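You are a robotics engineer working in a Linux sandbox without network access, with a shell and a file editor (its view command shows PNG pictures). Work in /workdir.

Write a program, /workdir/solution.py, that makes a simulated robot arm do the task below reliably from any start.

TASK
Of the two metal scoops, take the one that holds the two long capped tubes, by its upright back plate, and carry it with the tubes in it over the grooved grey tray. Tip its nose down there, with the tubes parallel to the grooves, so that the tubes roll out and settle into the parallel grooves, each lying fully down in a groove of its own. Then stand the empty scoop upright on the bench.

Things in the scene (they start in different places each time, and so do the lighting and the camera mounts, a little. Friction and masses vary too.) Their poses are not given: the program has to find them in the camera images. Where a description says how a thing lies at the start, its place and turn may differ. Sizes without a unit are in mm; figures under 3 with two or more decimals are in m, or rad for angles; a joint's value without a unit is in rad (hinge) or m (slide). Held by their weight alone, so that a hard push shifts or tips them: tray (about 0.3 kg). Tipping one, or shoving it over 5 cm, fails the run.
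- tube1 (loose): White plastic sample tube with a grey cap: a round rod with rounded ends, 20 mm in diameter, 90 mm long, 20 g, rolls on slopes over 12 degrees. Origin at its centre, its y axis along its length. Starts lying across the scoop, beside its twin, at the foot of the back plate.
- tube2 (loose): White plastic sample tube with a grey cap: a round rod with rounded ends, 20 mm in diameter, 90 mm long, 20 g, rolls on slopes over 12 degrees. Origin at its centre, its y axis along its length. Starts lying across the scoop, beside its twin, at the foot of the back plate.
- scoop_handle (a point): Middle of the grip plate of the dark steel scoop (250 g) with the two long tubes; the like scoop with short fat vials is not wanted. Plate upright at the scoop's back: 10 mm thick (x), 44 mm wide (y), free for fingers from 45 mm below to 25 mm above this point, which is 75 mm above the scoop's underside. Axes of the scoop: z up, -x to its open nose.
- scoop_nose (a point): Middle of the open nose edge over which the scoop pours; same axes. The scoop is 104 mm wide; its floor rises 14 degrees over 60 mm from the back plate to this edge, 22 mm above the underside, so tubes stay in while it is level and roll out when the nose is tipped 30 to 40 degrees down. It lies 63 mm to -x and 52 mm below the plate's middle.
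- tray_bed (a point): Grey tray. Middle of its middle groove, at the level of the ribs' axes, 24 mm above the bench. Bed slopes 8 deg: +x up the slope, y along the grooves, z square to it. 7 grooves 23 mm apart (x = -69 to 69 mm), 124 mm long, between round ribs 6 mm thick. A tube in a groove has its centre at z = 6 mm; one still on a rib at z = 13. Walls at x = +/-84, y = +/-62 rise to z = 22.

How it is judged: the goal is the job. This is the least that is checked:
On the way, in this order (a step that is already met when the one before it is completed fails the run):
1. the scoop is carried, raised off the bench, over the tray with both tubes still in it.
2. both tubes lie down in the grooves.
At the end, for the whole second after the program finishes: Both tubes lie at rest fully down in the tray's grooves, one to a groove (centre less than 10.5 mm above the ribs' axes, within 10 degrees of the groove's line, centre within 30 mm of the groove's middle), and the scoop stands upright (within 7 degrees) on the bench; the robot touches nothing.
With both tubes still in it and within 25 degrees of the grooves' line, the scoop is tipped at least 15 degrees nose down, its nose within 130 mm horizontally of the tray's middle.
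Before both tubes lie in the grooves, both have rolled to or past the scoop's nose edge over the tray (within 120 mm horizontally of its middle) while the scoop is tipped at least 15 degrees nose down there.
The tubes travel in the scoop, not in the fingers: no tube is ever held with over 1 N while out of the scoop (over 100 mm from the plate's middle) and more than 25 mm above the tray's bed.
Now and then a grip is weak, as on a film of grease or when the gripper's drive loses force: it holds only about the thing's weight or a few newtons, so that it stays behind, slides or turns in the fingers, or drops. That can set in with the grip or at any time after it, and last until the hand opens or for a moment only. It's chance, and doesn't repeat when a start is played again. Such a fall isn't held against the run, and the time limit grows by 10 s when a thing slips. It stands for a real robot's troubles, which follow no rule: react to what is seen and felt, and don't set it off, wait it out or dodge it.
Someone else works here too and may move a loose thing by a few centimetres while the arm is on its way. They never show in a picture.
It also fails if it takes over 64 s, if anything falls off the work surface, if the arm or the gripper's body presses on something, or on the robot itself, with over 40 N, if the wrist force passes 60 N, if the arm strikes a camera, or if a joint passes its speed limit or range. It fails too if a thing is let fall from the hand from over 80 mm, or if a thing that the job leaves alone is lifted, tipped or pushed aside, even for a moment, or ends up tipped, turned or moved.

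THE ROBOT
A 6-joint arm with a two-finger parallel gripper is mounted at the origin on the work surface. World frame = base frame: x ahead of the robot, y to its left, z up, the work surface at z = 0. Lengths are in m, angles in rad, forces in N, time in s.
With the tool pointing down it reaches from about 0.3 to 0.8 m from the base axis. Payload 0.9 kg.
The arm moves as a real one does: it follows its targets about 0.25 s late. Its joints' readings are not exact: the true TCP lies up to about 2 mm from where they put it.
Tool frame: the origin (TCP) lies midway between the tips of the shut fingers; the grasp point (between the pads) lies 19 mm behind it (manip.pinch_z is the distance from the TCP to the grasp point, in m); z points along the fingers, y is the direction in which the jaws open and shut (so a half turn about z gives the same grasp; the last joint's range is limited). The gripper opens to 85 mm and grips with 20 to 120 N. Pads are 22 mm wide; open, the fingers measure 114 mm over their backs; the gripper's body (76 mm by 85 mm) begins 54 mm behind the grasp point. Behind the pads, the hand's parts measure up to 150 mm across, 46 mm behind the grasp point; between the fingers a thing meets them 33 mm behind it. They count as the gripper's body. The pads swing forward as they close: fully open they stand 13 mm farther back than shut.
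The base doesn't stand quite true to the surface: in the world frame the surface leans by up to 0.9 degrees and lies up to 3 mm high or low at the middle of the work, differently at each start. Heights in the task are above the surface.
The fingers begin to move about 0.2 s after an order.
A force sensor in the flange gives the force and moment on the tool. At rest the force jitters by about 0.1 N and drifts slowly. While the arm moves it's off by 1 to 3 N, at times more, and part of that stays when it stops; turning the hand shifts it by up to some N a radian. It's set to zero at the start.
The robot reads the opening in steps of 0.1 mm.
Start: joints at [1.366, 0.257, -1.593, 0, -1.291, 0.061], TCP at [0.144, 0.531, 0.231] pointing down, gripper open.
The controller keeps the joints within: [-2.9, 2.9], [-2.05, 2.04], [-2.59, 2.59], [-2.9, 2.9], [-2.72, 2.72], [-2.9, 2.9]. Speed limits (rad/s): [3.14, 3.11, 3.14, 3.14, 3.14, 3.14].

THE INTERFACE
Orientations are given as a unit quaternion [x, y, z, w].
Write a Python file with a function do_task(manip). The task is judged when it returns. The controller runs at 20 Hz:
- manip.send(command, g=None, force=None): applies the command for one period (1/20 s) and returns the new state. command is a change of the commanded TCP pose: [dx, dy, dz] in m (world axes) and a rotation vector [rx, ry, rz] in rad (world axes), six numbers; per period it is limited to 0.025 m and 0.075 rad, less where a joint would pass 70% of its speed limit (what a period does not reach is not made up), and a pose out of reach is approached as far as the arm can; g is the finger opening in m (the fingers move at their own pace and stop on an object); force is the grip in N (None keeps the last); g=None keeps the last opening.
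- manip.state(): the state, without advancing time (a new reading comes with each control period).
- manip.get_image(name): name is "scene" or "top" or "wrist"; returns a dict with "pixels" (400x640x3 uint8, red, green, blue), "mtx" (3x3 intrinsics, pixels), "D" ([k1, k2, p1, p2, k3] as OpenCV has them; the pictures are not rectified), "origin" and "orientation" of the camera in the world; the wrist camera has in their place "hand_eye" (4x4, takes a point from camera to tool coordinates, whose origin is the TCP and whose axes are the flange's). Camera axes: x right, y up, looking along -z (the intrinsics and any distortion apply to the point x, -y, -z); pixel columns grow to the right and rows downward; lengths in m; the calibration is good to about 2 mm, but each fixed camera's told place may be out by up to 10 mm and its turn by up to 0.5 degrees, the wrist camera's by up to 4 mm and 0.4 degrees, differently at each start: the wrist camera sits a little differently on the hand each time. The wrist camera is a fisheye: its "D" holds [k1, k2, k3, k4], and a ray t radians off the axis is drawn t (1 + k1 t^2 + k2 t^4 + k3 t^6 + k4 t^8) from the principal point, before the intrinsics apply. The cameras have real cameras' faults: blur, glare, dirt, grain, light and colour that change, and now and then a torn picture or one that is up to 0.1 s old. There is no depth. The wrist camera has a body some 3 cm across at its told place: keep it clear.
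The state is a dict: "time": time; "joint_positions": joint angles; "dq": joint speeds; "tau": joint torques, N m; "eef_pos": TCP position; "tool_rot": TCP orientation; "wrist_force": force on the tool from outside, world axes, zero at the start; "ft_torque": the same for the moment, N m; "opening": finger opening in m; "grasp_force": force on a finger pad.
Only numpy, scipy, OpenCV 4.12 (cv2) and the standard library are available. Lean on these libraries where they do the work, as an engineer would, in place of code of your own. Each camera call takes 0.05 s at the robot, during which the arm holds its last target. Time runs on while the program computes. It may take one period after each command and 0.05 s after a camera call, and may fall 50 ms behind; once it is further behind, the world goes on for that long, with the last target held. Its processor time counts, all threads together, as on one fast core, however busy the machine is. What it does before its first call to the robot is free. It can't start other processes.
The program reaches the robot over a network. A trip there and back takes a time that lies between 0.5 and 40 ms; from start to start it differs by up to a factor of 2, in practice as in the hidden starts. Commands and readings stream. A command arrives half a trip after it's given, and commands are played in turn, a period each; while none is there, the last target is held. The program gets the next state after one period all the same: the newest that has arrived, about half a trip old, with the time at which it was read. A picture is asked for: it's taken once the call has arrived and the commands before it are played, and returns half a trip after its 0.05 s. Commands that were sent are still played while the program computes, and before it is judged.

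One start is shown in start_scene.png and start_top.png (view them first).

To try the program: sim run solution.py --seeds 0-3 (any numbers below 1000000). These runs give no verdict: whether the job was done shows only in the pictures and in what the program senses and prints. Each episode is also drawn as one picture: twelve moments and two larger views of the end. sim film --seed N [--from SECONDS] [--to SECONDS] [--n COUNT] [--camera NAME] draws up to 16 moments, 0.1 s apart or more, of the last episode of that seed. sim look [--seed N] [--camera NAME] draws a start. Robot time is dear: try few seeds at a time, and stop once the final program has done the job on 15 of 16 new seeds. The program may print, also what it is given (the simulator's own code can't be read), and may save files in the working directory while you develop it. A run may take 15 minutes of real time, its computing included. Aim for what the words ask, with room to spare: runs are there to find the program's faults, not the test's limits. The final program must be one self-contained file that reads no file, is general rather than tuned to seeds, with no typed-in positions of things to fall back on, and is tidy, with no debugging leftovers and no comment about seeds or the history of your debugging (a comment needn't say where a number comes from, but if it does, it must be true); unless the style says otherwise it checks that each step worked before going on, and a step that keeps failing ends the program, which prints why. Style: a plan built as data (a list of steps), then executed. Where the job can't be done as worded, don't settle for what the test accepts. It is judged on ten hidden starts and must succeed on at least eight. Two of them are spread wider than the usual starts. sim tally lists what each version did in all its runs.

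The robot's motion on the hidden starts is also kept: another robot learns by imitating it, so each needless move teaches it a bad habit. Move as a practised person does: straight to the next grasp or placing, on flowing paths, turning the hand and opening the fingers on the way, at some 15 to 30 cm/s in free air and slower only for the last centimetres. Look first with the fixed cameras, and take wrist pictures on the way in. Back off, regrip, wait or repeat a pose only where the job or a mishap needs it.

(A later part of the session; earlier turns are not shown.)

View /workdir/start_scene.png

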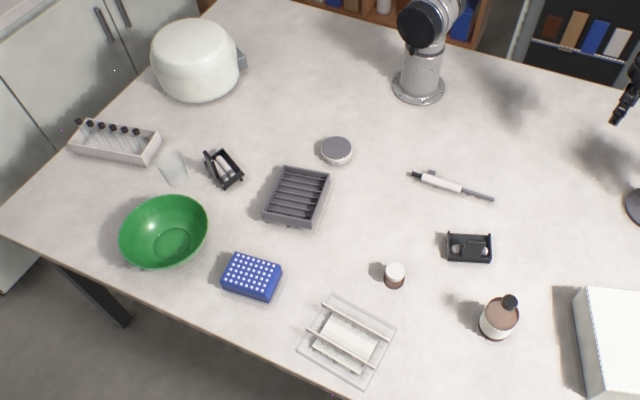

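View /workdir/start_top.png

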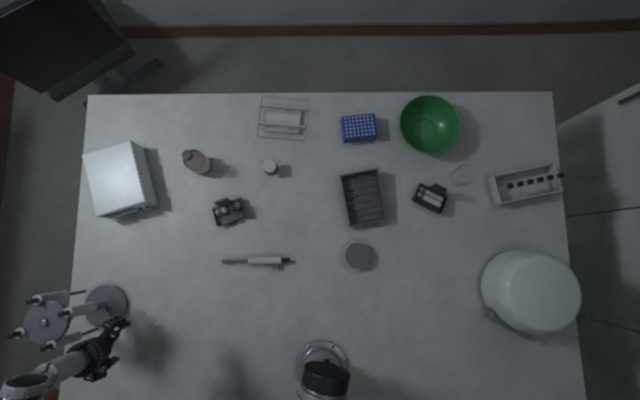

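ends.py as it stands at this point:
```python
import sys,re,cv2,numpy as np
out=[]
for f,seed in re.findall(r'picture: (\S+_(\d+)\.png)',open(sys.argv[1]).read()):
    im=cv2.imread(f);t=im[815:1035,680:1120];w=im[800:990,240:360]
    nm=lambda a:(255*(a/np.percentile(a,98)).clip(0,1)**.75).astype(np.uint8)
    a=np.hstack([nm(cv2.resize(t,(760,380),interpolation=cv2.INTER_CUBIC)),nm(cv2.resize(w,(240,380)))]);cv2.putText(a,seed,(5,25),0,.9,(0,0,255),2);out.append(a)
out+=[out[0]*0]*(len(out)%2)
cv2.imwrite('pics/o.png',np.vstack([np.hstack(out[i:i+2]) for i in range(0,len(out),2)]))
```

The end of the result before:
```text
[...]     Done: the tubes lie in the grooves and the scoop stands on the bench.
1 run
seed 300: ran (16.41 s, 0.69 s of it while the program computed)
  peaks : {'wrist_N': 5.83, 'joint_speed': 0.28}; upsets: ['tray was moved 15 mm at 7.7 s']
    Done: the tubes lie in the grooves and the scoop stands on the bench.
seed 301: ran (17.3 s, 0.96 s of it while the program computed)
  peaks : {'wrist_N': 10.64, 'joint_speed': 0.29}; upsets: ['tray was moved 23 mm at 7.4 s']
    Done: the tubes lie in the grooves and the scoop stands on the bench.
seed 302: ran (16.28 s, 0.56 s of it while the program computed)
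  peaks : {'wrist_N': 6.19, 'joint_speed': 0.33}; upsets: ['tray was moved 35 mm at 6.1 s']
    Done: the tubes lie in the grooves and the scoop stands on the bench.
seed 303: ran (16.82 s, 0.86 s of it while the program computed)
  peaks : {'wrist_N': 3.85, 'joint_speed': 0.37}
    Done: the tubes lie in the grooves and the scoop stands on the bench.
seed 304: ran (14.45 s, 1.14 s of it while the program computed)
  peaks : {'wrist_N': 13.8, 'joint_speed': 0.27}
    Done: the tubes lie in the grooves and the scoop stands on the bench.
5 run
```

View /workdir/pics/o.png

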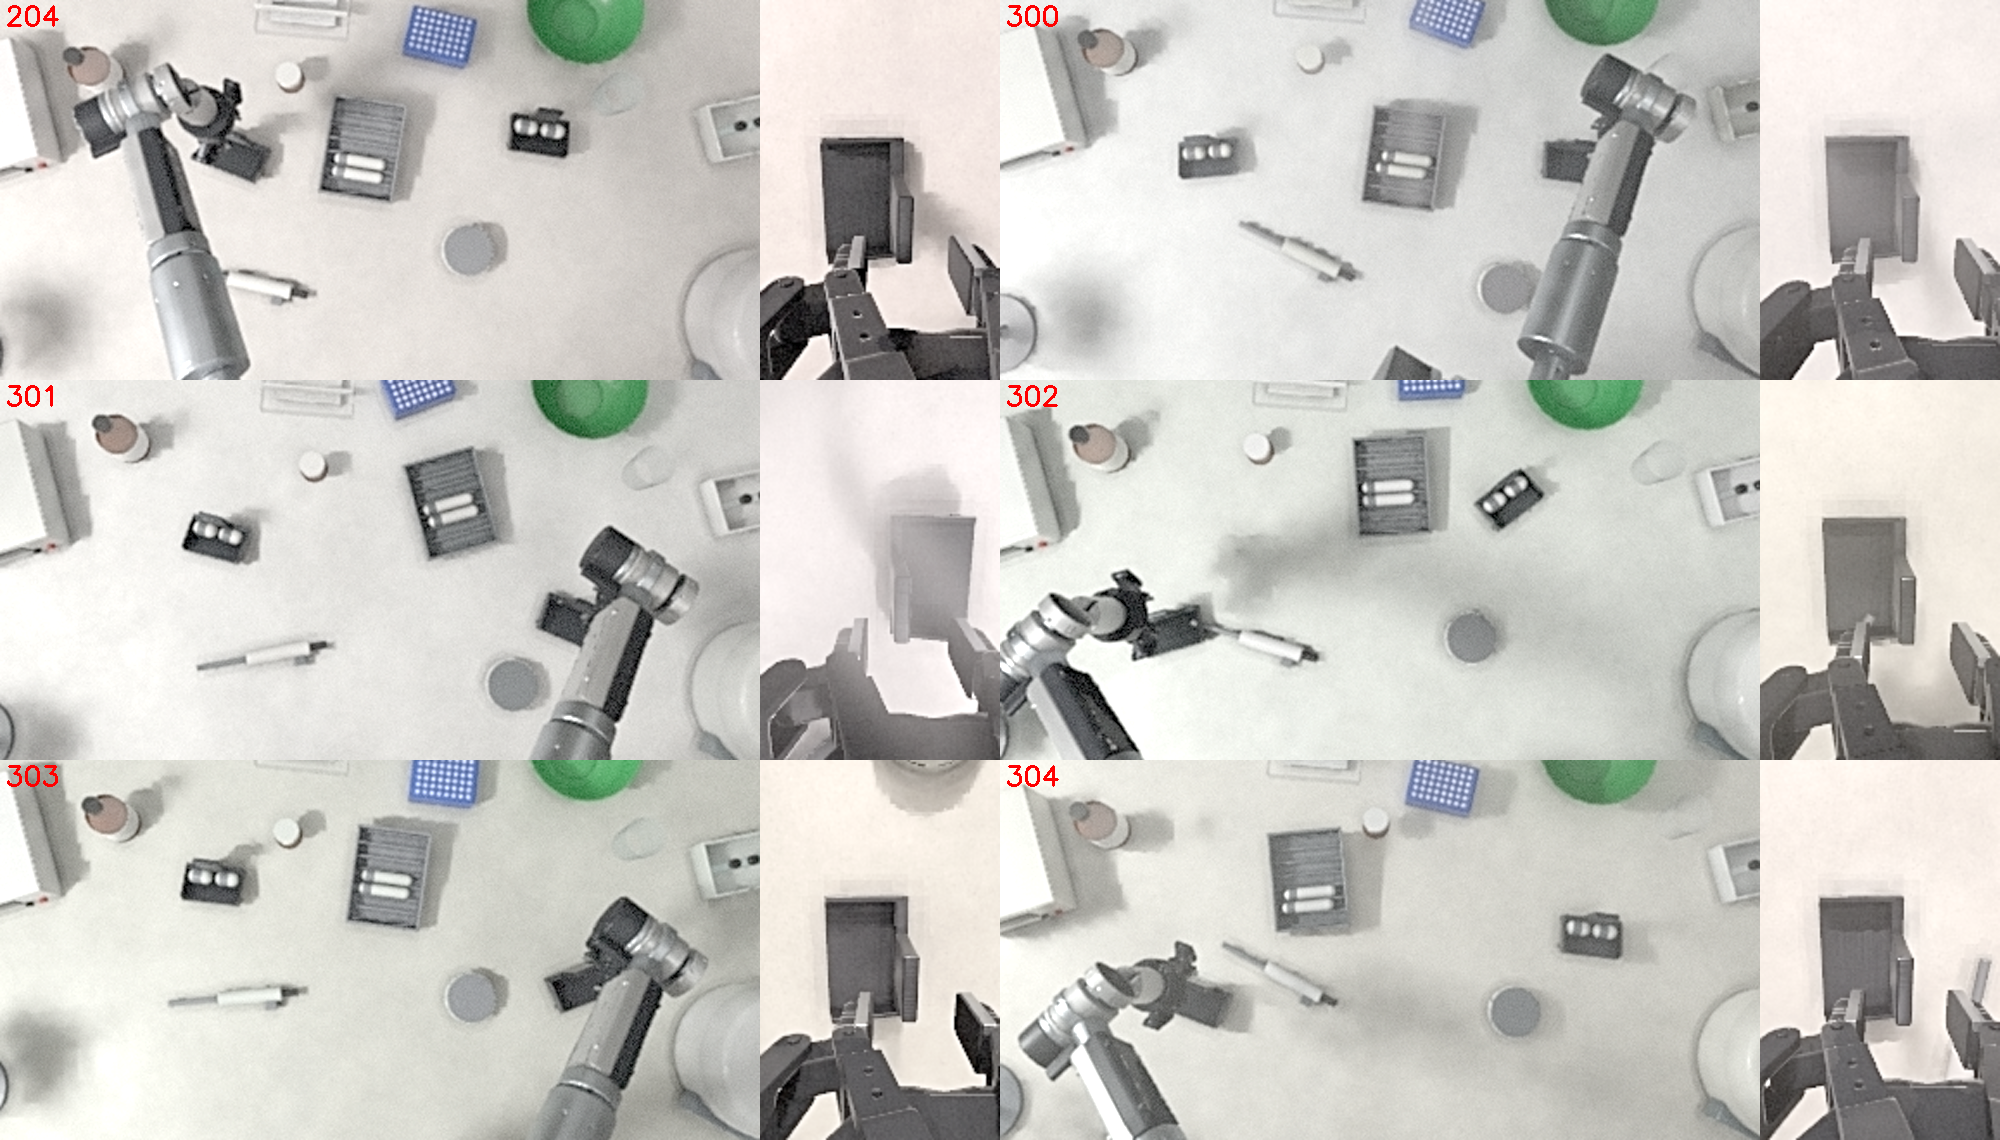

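```bash
cd /workdir && sim run solution.py --seeds 305-310 > f3.txt; sed 's/(forces smoothed.*limit)//' f3.txt | grep -v "printed\|drawn"; python3 ends.py f3.txt
```

View /workdir/pics/o.png

```text
seed 305: ran (19.12 s, 0.67 s of it while the program computed)
  peaks : {'wrist_N': 17.42, 'joint_speed': 0.34}; upsets: ['tray was moved 32 mm at 8.0 s']
    9.0 s: could not carry it over the tray: the scoop has moved 8 mm in the fingers
    Done: the tubes lie in the grooves and the scoop stands on the bench.
seed 306: ran (16.44 s, 0.83 s of it while the program computed)
  peaks : {'wrist_N': 10.91, 'joint_speed': 0.24}; upsets: ['tray was moved 31 mm at 2.9 s']
    Done: the tubes lie in the grooves and the scoop stands on the bench.
seed 307: ran (15.41 s, 0.65 s of it while the program computed)
  peaks : {'wrist_N': 12.86, 'joint_speed': 0.28}
    Done: the tubes lie in the grooves and the scoop stands on the bench.
seed 308: ran (16.86 s, 1.18 s of it while the program computed)
  peaks : {'wrist_N': 12.77, 'joint_speed': 0.27}; upsets: ['tray was moved 21 mm at 6.4 s']
    Done: the tubes lie in the grooves and the scoop stands on the bench.
seed 309: ran (15.36 s, 0.47 s of it while the program computed)
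  peaks : {'wrist_N': 5.06, 'joint_speed': 0.26}
    Done: the tubes lie in the grooves and the scoop stands on the bench.
seed 310: ran (27.24 s, 0.78 s of it while the program computed)
  peaks : {'wrist_N': 11.76, 'joint_speed': 0.27}
    4.8 s: could not lift the scoop: the grip has gone weak
    Done: the tubes lie in the grooves and the scoop stands on the bench.
6 run
```

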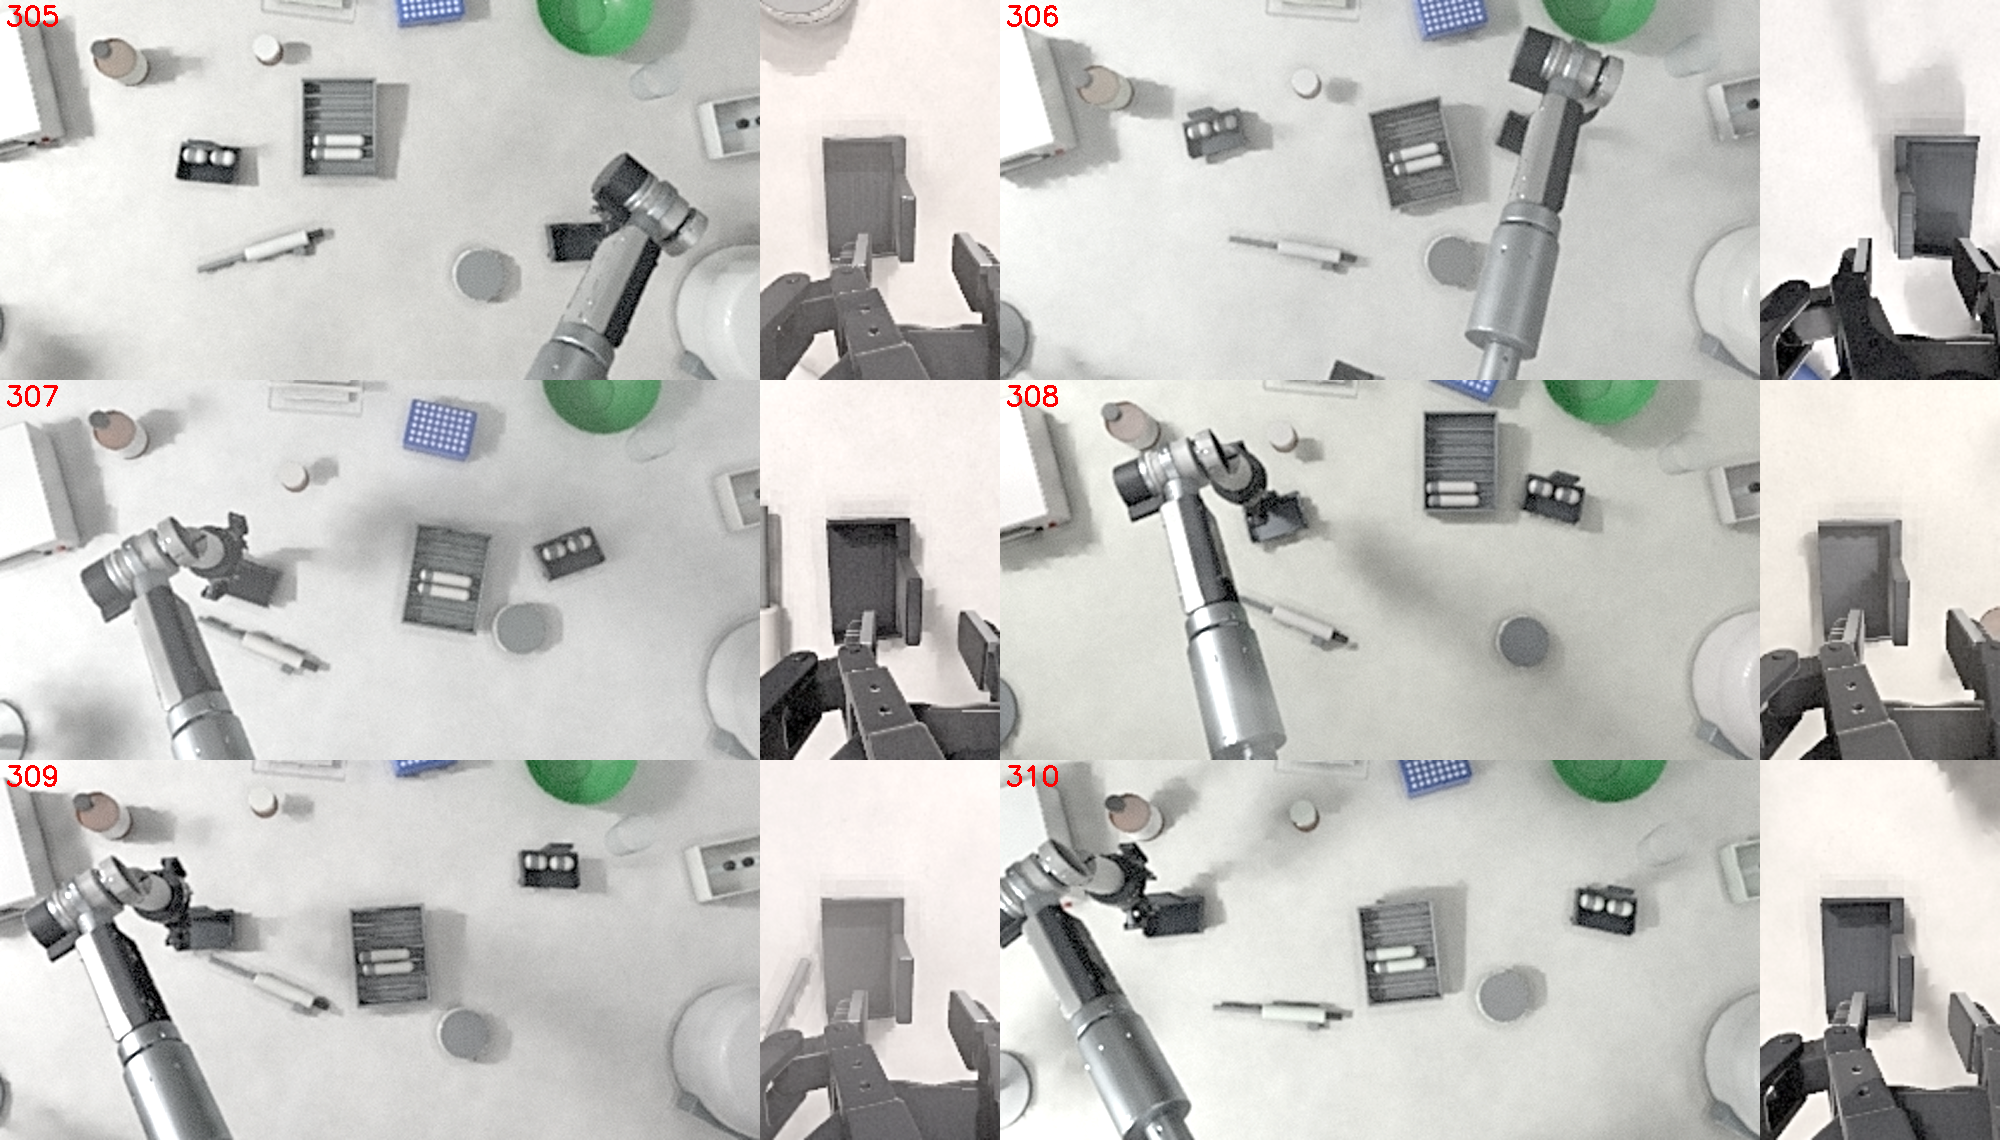

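```bash
cd /workdir && a=$(sim film --seed 305 --from 5.5 --to 13 --n 16 --camera wrist | grep -o "/work.*png"); b=$(sim film --seed 310 --from 4 --to 19 --n 16 --camera wrist| grep -o "/work.*png"); python3 - $a $b <<'E'
import cv2,sys,numpy as np
rows=[]
for f in sys.argv[1:]:
    im=cv2.imread(f);t=[]
    for r in range(4):
        for c in range(4):
            x=im[r*225:r*225+225,c*300:c*300+300];a=cv2.resize(x[80:160,130:200],(245,280),interpolation=cv2.INTER_CUBIC);a=(255*(a/255)**.6).astype(np.uint8);a[:14,:70]=x[:14,:70];t.append(a)
    rows+=[np.hstack(t[:8]),np.hstack(t[8:])]
cv2.imwrite('pics/p.png',np.vstack(rows))
E
sim run solution.py --seeds 311-315 > f4.txt; sed 's/(forces smoothed.*limit)//' f4.txt | grep -v "printed\|drawn"; python3 ends.py f4.txt
```

View /workdir/pics/p.png

View /workdir/pics/o.png

```text
seed 311: ran (15.75 s, 1.07 s of it while the program computed)
  peaks : {'wrist_N': 6.37, 'joint_speed': 0.28}
    Done: the tubes lie in the grooves and the scoop stands on the bench.
seed 312: ran (16.26 s, 0.4 s of it while the program computed)
  peaks : {'wrist_N': 14.29, 'joint_speed': 0.29}; upsets: ['tray was moved 31 mm at 5.0 s']
    8.1 s: could not carry it over the tray: the scoop has moved 42 mm in the fingers
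    Done: the tubes lie in the grooves and the scoop stands on the bench.
seed 313: ran (17.02 s, 0.73 s of it while the program computed)
  peaks : {'wrist_N': 4.76, 'joint_speed': 0.28}; upsets: ['tray was moved 16 mm at 3.3 s']
    Done: the tubes lie in the grooves and the scoop stands on the bench.
seed 314: ran (14.7 s, 0.62 s of it while the program computed)
  peaks : {'wrist_N': 5.37, 'joint_speed': 0.41}; upsets: ['tray was moved 18 mm at 6.1 s']
    Done: the tubes lie in the grooves and the scoop stands on the bench.
seed 315: ran (14.14 s, 0.82 s of it while the program computed)
  peaks : {'wrist_N': 4.82, 'joint_speed': 0.38}
    Done: the tubes lie in the grooves and the scoop stands on the bench.
5 run
```

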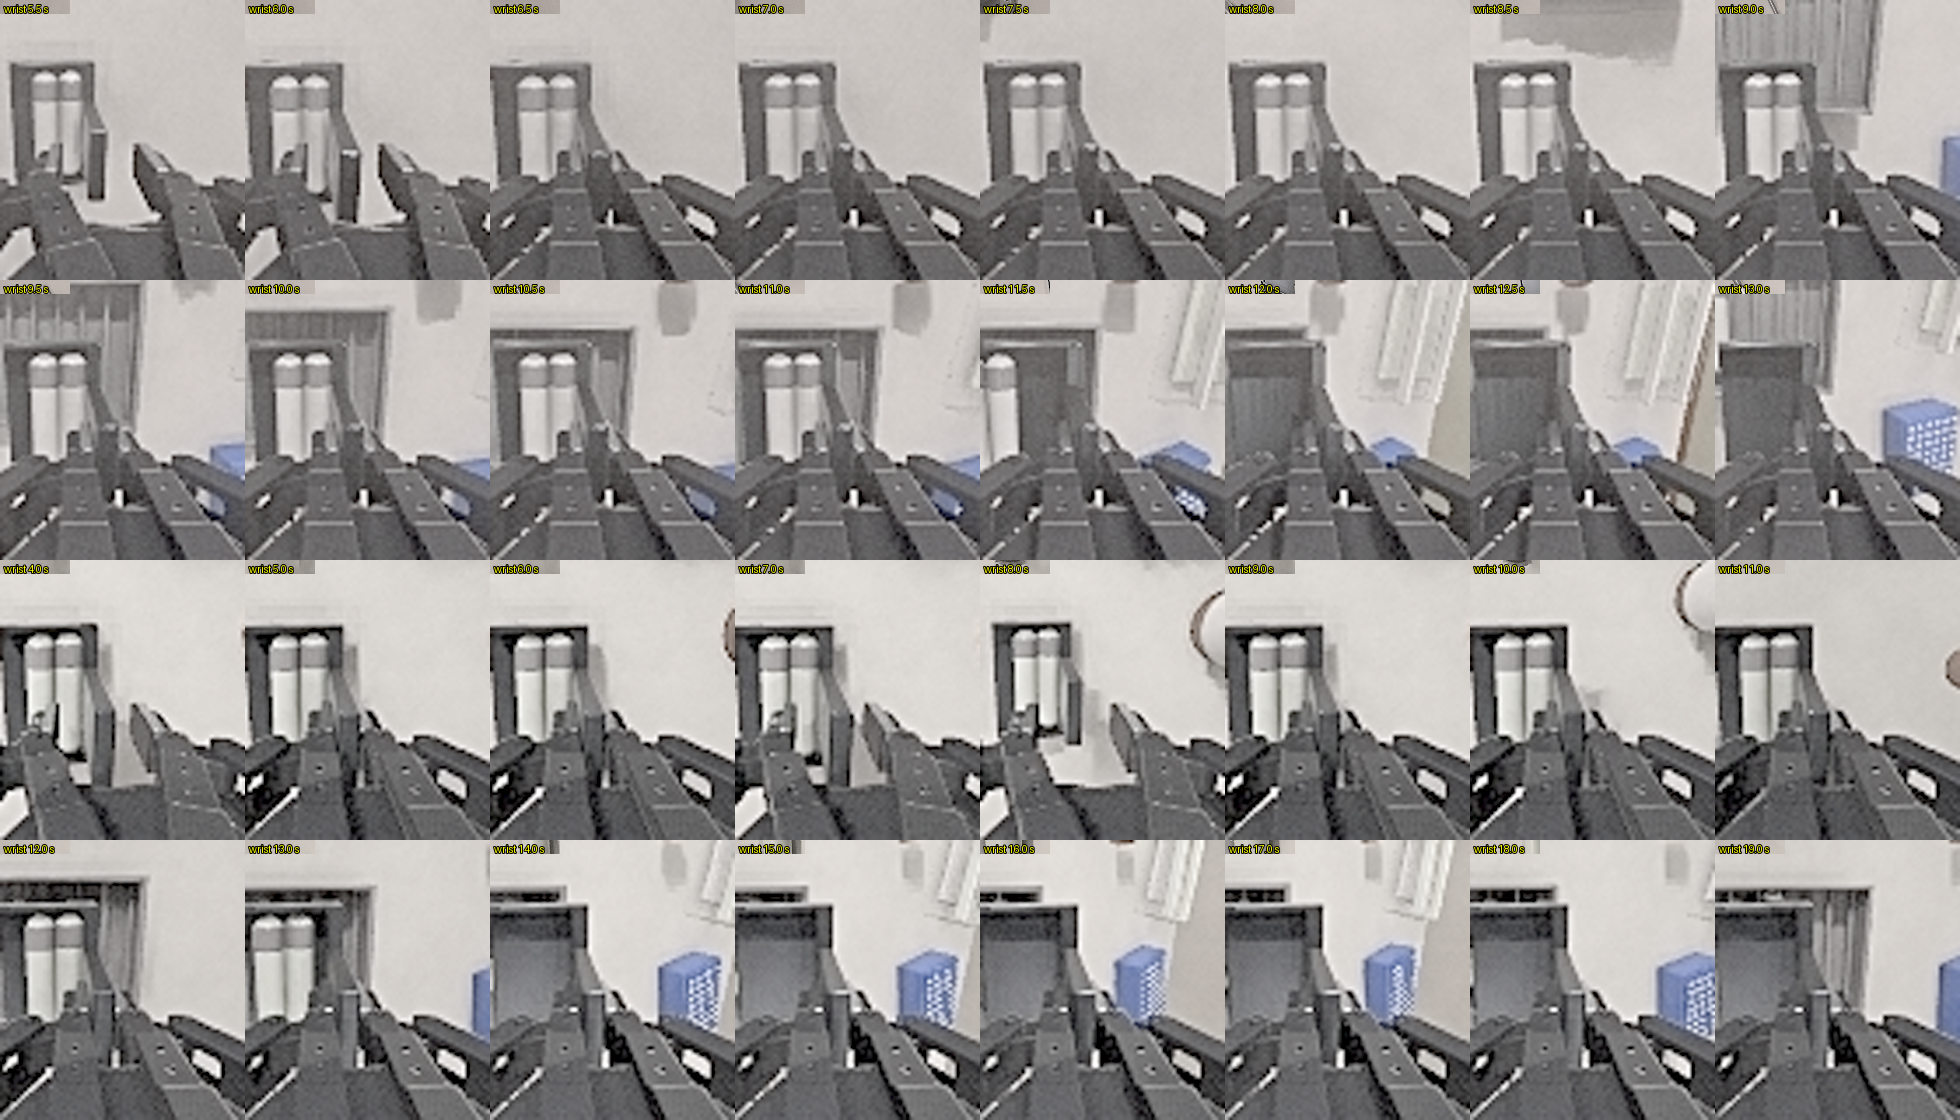

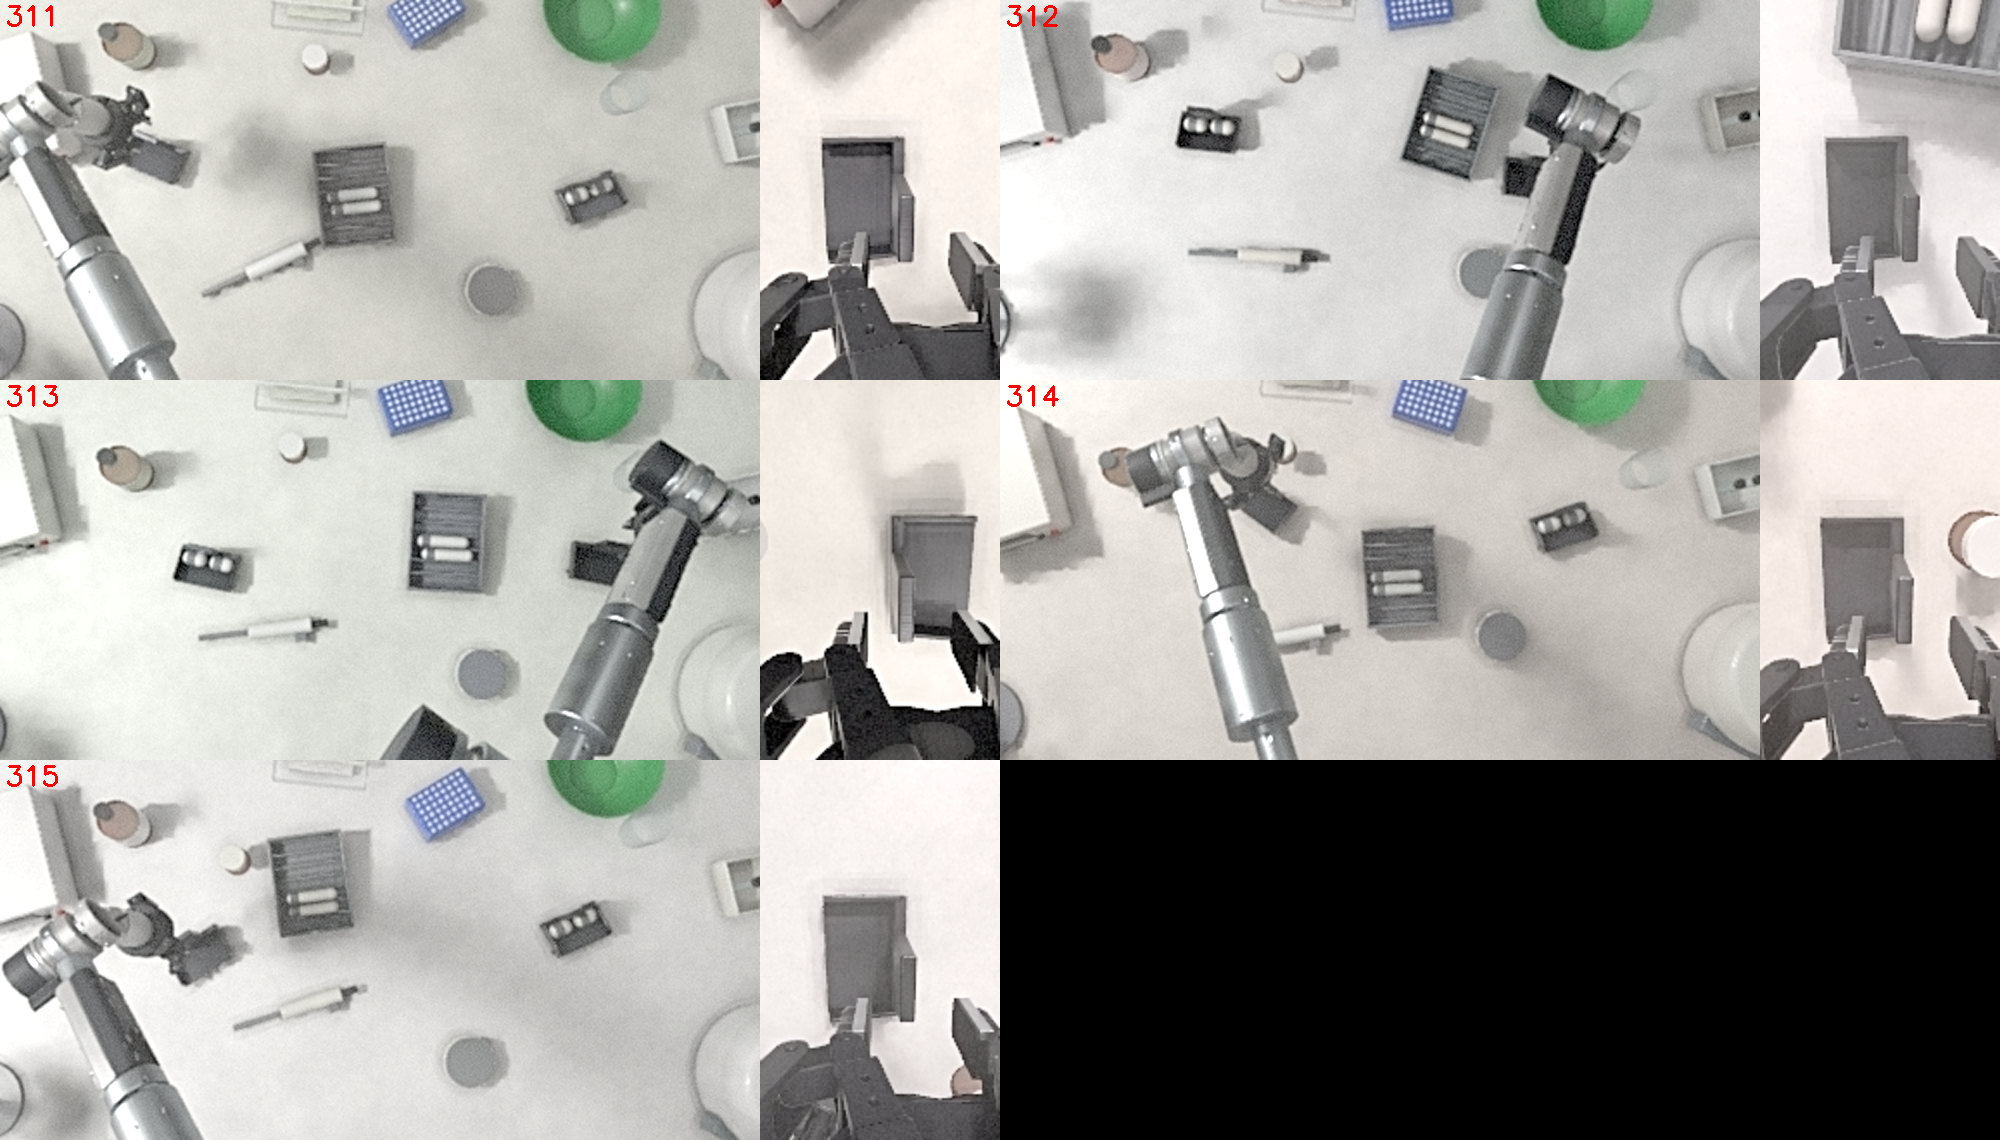

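```bash
cd /workdir && a=$(sim film --seed 312 --from 6.8 --to 9.6 --n 8 --camera wrist | grep -o "/work.*png"); b=$(sim film --seed 310 --from 13.2 --to 21.6 --n 16 --camera wrist| grep -o "/work.*png"); python3 - $a $b <<'E'
import cv2,sys,numpy as np
rows=[]
for f,(x0,x1,y0,y1),n in zip(sys.argv[1:],((135,185,85,150),(75,185,55,160)),(8,16)):
    im=cv2.imread(f);t=[];print(im.shape)
    for k in range(n):
            r,c=divmod(k,4);x=im[r*225:r*225+225,c*300:c*300+300];a=cv2.resize(x[y0:y1,x0:x1],(245,280),interpolation=cv2.INTER_CUBIC);a=(255*(a/255)**.6).astype(np.uint8);a[:14,:70]=x[:14,:70];t.append(a)
    rows+=[np.hstack(t[i:i+8]) for i in range(0,n,8)]
cv2.imwrite('pics/p.png',np.vstack(rows))
E
sim tally | tail -8
```

View /workdir/pics/p.png

```text
(900, 1200, 3)
(900, 1200, 3)
version 20, dev_skew.py: 1 runs, on seeds 18; peak wrist force 4 N, highest fall 38 mm, largest shift of a thing to be left alone 0 mm
version 21, solution.py: 4 runs, on seeds 100-103; peak wrist force 15 N, highest fall 24 mm, largest shift of a thing to be left alone 0 mm
version 22, dev.py: 1 runs, on seeds 103; peak wrist force 7 N, highest fall 22 mm, largest shift of a thing to be left alone 0 mm
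version 23, dev_i10.py: 1 runs, on seeds 10; peak wrist force 19 N, highest fall 18 mm, largest shift of a thing to be left alone 0 mm
version 24, dev.py: 1 runs, on seeds 103; peak wrist force 5 N, highest fall 26 mm, largest shift of a thing to be left alone 0 mm
version 25, solution.py: 6 runs, on seeds 200-205; peak wrist force 13 N, highest fall 26 mm, largest shift of a thing to be left alone 0 mm
version 26, grab.py: 1 runs, on seeds 204; peak wrist force 0 N, highest fall 0 mm, largest shift of a thing to be left alone 0 mm
version 27, solution.py as it stands: 17 runs, on seeds 204,300-315; peak wrist force 17 N, highest fall 27 mm, largest shift of a thing to be left alone 0 mm
```

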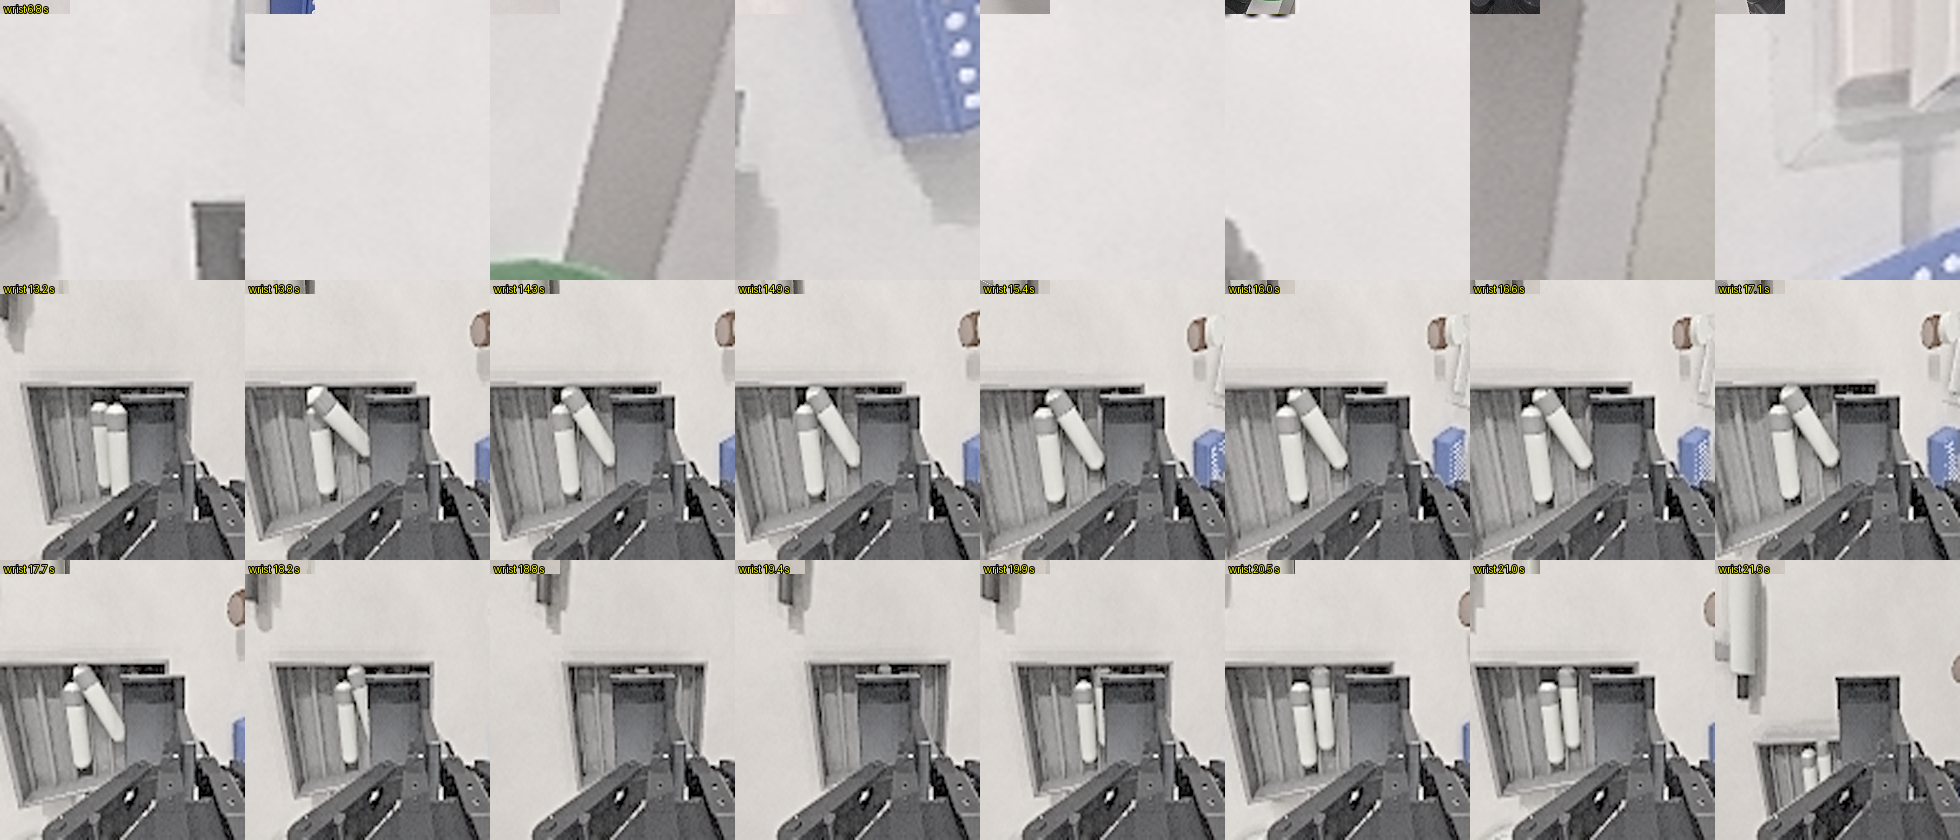

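```bash
cd /workdir && a=$(sim film --seed 312 --from 6.2 --to 10.7 --n 16 --camera wrist | grep -o "/work.*png"); python3 - $a <<'E'
import cv2,sys,numpy as np
im=cv2.imread(sys.argv[1]);t=[]
for k in range(16):
    r,c=divmod(k,4);x=im[r*225:r*225+225,c*300:c*300+300];a=cv2.resize(x[85:150,130:185],(245,280),interpolation=cv2.INTER_CUBIC);a=(255*(a/255)**.6).astype(np.uint8);a[:14,:70]=x[:14,:70];t.append(a)
cv2.imwrite('pics/p.png',np.vstack([np.hstack(t[i:i+8]) for i in (0,8)]))
E
md5sum solution.py; grep -nE "open\(|import|print|seed|DBG" solution.py; grep -n "#" solution.py | grep -v -- "---" | cut -c1-150
```

View /workdir/pics/p.png

```text
0c9ebb28ddb2e63a04fbf71d20f57950  solution.py
6:from collections import Counter, deque, namedtuple
8:import cv2
9:import numpy as np
10:from scipy.spatial.transform import Rotation
1018:            print("%.1f s: could not %s: %s" % (job.arm.time, step.name, why))
1026:                print("Giving up: the step '%s' keeps failing." % step.name)
1029:        print("Done: the tubes lie in the grooves and the scoop stands on the bench.")
186:# The scoop's origin is on its underside, below the middle of the plate.
188:SCOOP = Shape([box((-5, 5), (-22, 22), (24, 100)),                     # plate
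189:               box((-5, 5), (-52, 52), (0, 24)),                       # back wall
190:               box((-56, -48), (-51, 51), (0, 16)),                    # foot
191:               box((-60.5, 0), (-52, 52), (-5, 0), SCOOP_FLOOR),       # floor
192:               box((-60.5, 0), (49, 52), (-5, 19), SCOOP_FLOOR),       # side walls
196:# The tray's frame is that of its sloping bed.
206:# score ranks rival fits in one picture; share is the part of the outline that lies on an edge.
209:# Standard deviations (shift, turn) that hold a fit to the pose that is expected.
237:        if not on_wrist:    # glare leaves all the edges in its patch faint
450:        # A late picture shows the thing too far ahead along the hand's way.
615:OPEN = 0.042            # finger opening around the plate
616:GRIP_HEIGHT = 0.073     # of the pads' middle above the scoop's underside
617:CARRY_HEIGHT = 0.075    # of the scoop's underside; clears the tray's high wall
618:BUMP, TOUCH = 14, 5     # N
619:TUBES_SHOW = 0.6        # least value of tubes_in() for the wanted scoop
621:# Scoop poses over the tray: the nose's x and z in the bed's frame (mm), and degrees nose down.
623:# Drawing the nose back while the tubes roll off lays the second one behind the first.
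626:# The foot sweeps just above seated tubes, and so meets only one that rides high.
630:# How the scoop can move between the pads, in the tool frame.
640:        self.other_scoops = []      # seen from afar, in case the first holds the wrong things
641:        self.held = None            # the scoop's pose in the tool frame, while it is gripped
642:        self.gauge = None           # that pose as it was gripped, and the depth of the plate's top then
643:        self.last_felt = None       # the scoop's pose when the pads last felt it,
644:        self.last_speed = 0.0       # and its speed then
645:        self.home = None            # where the scoop stood when it was first taken
646:        self.first_grip = True      # it still sits in the fingers as it did there
648:        self.clearance = 0.0        # added over the tray after a bump, in mm
649:        self.suspect = None         # a changed pose in the fingers that only one picture has shown
652:    # -- moving
660:            for _ in range(2 if shoot else 1):      # a picture takes a period too
699:    # -- feeling and watching
742:            # Against the dark tray the outline can seem to rise, which the scoop does not do by itself.
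765:            self.suspect, self.last_picture = T, -np.inf    # look again at once
798:    # -- the steps of the plan
802:        for places in (2, 5):       # try more places only if the likeliest leave doubt
826:        turn = dq[0] - dq[5]    # as the last joint's range allows, which may be the long way round
860:            self.held[1, 3] = T[1, 3]       # closing has centred the plate between the pads
871:        self.arm.forces.clear()     # the bench no longer presses back
884:        if self.poured:     # tubes lie in the tray already: keep above them
942:    # -- the steps after a mishap
```

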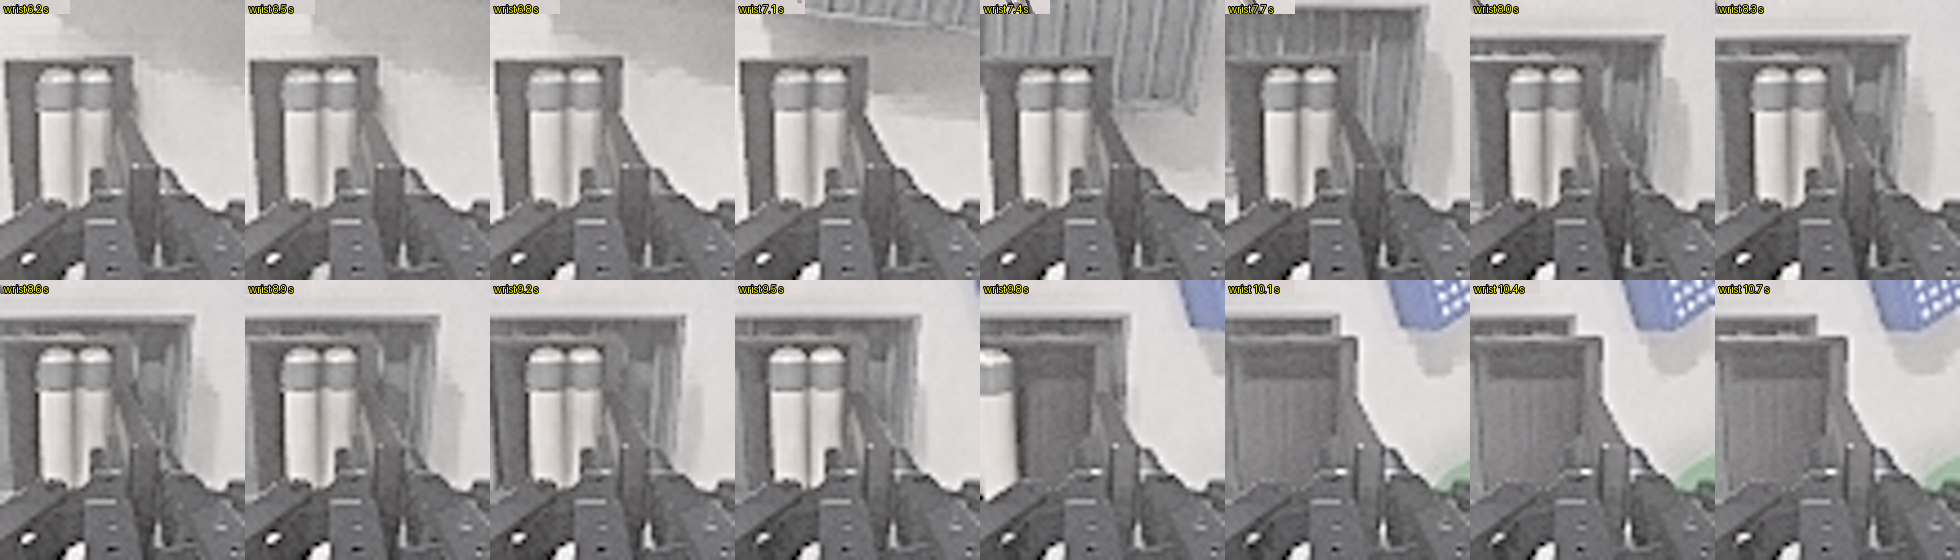

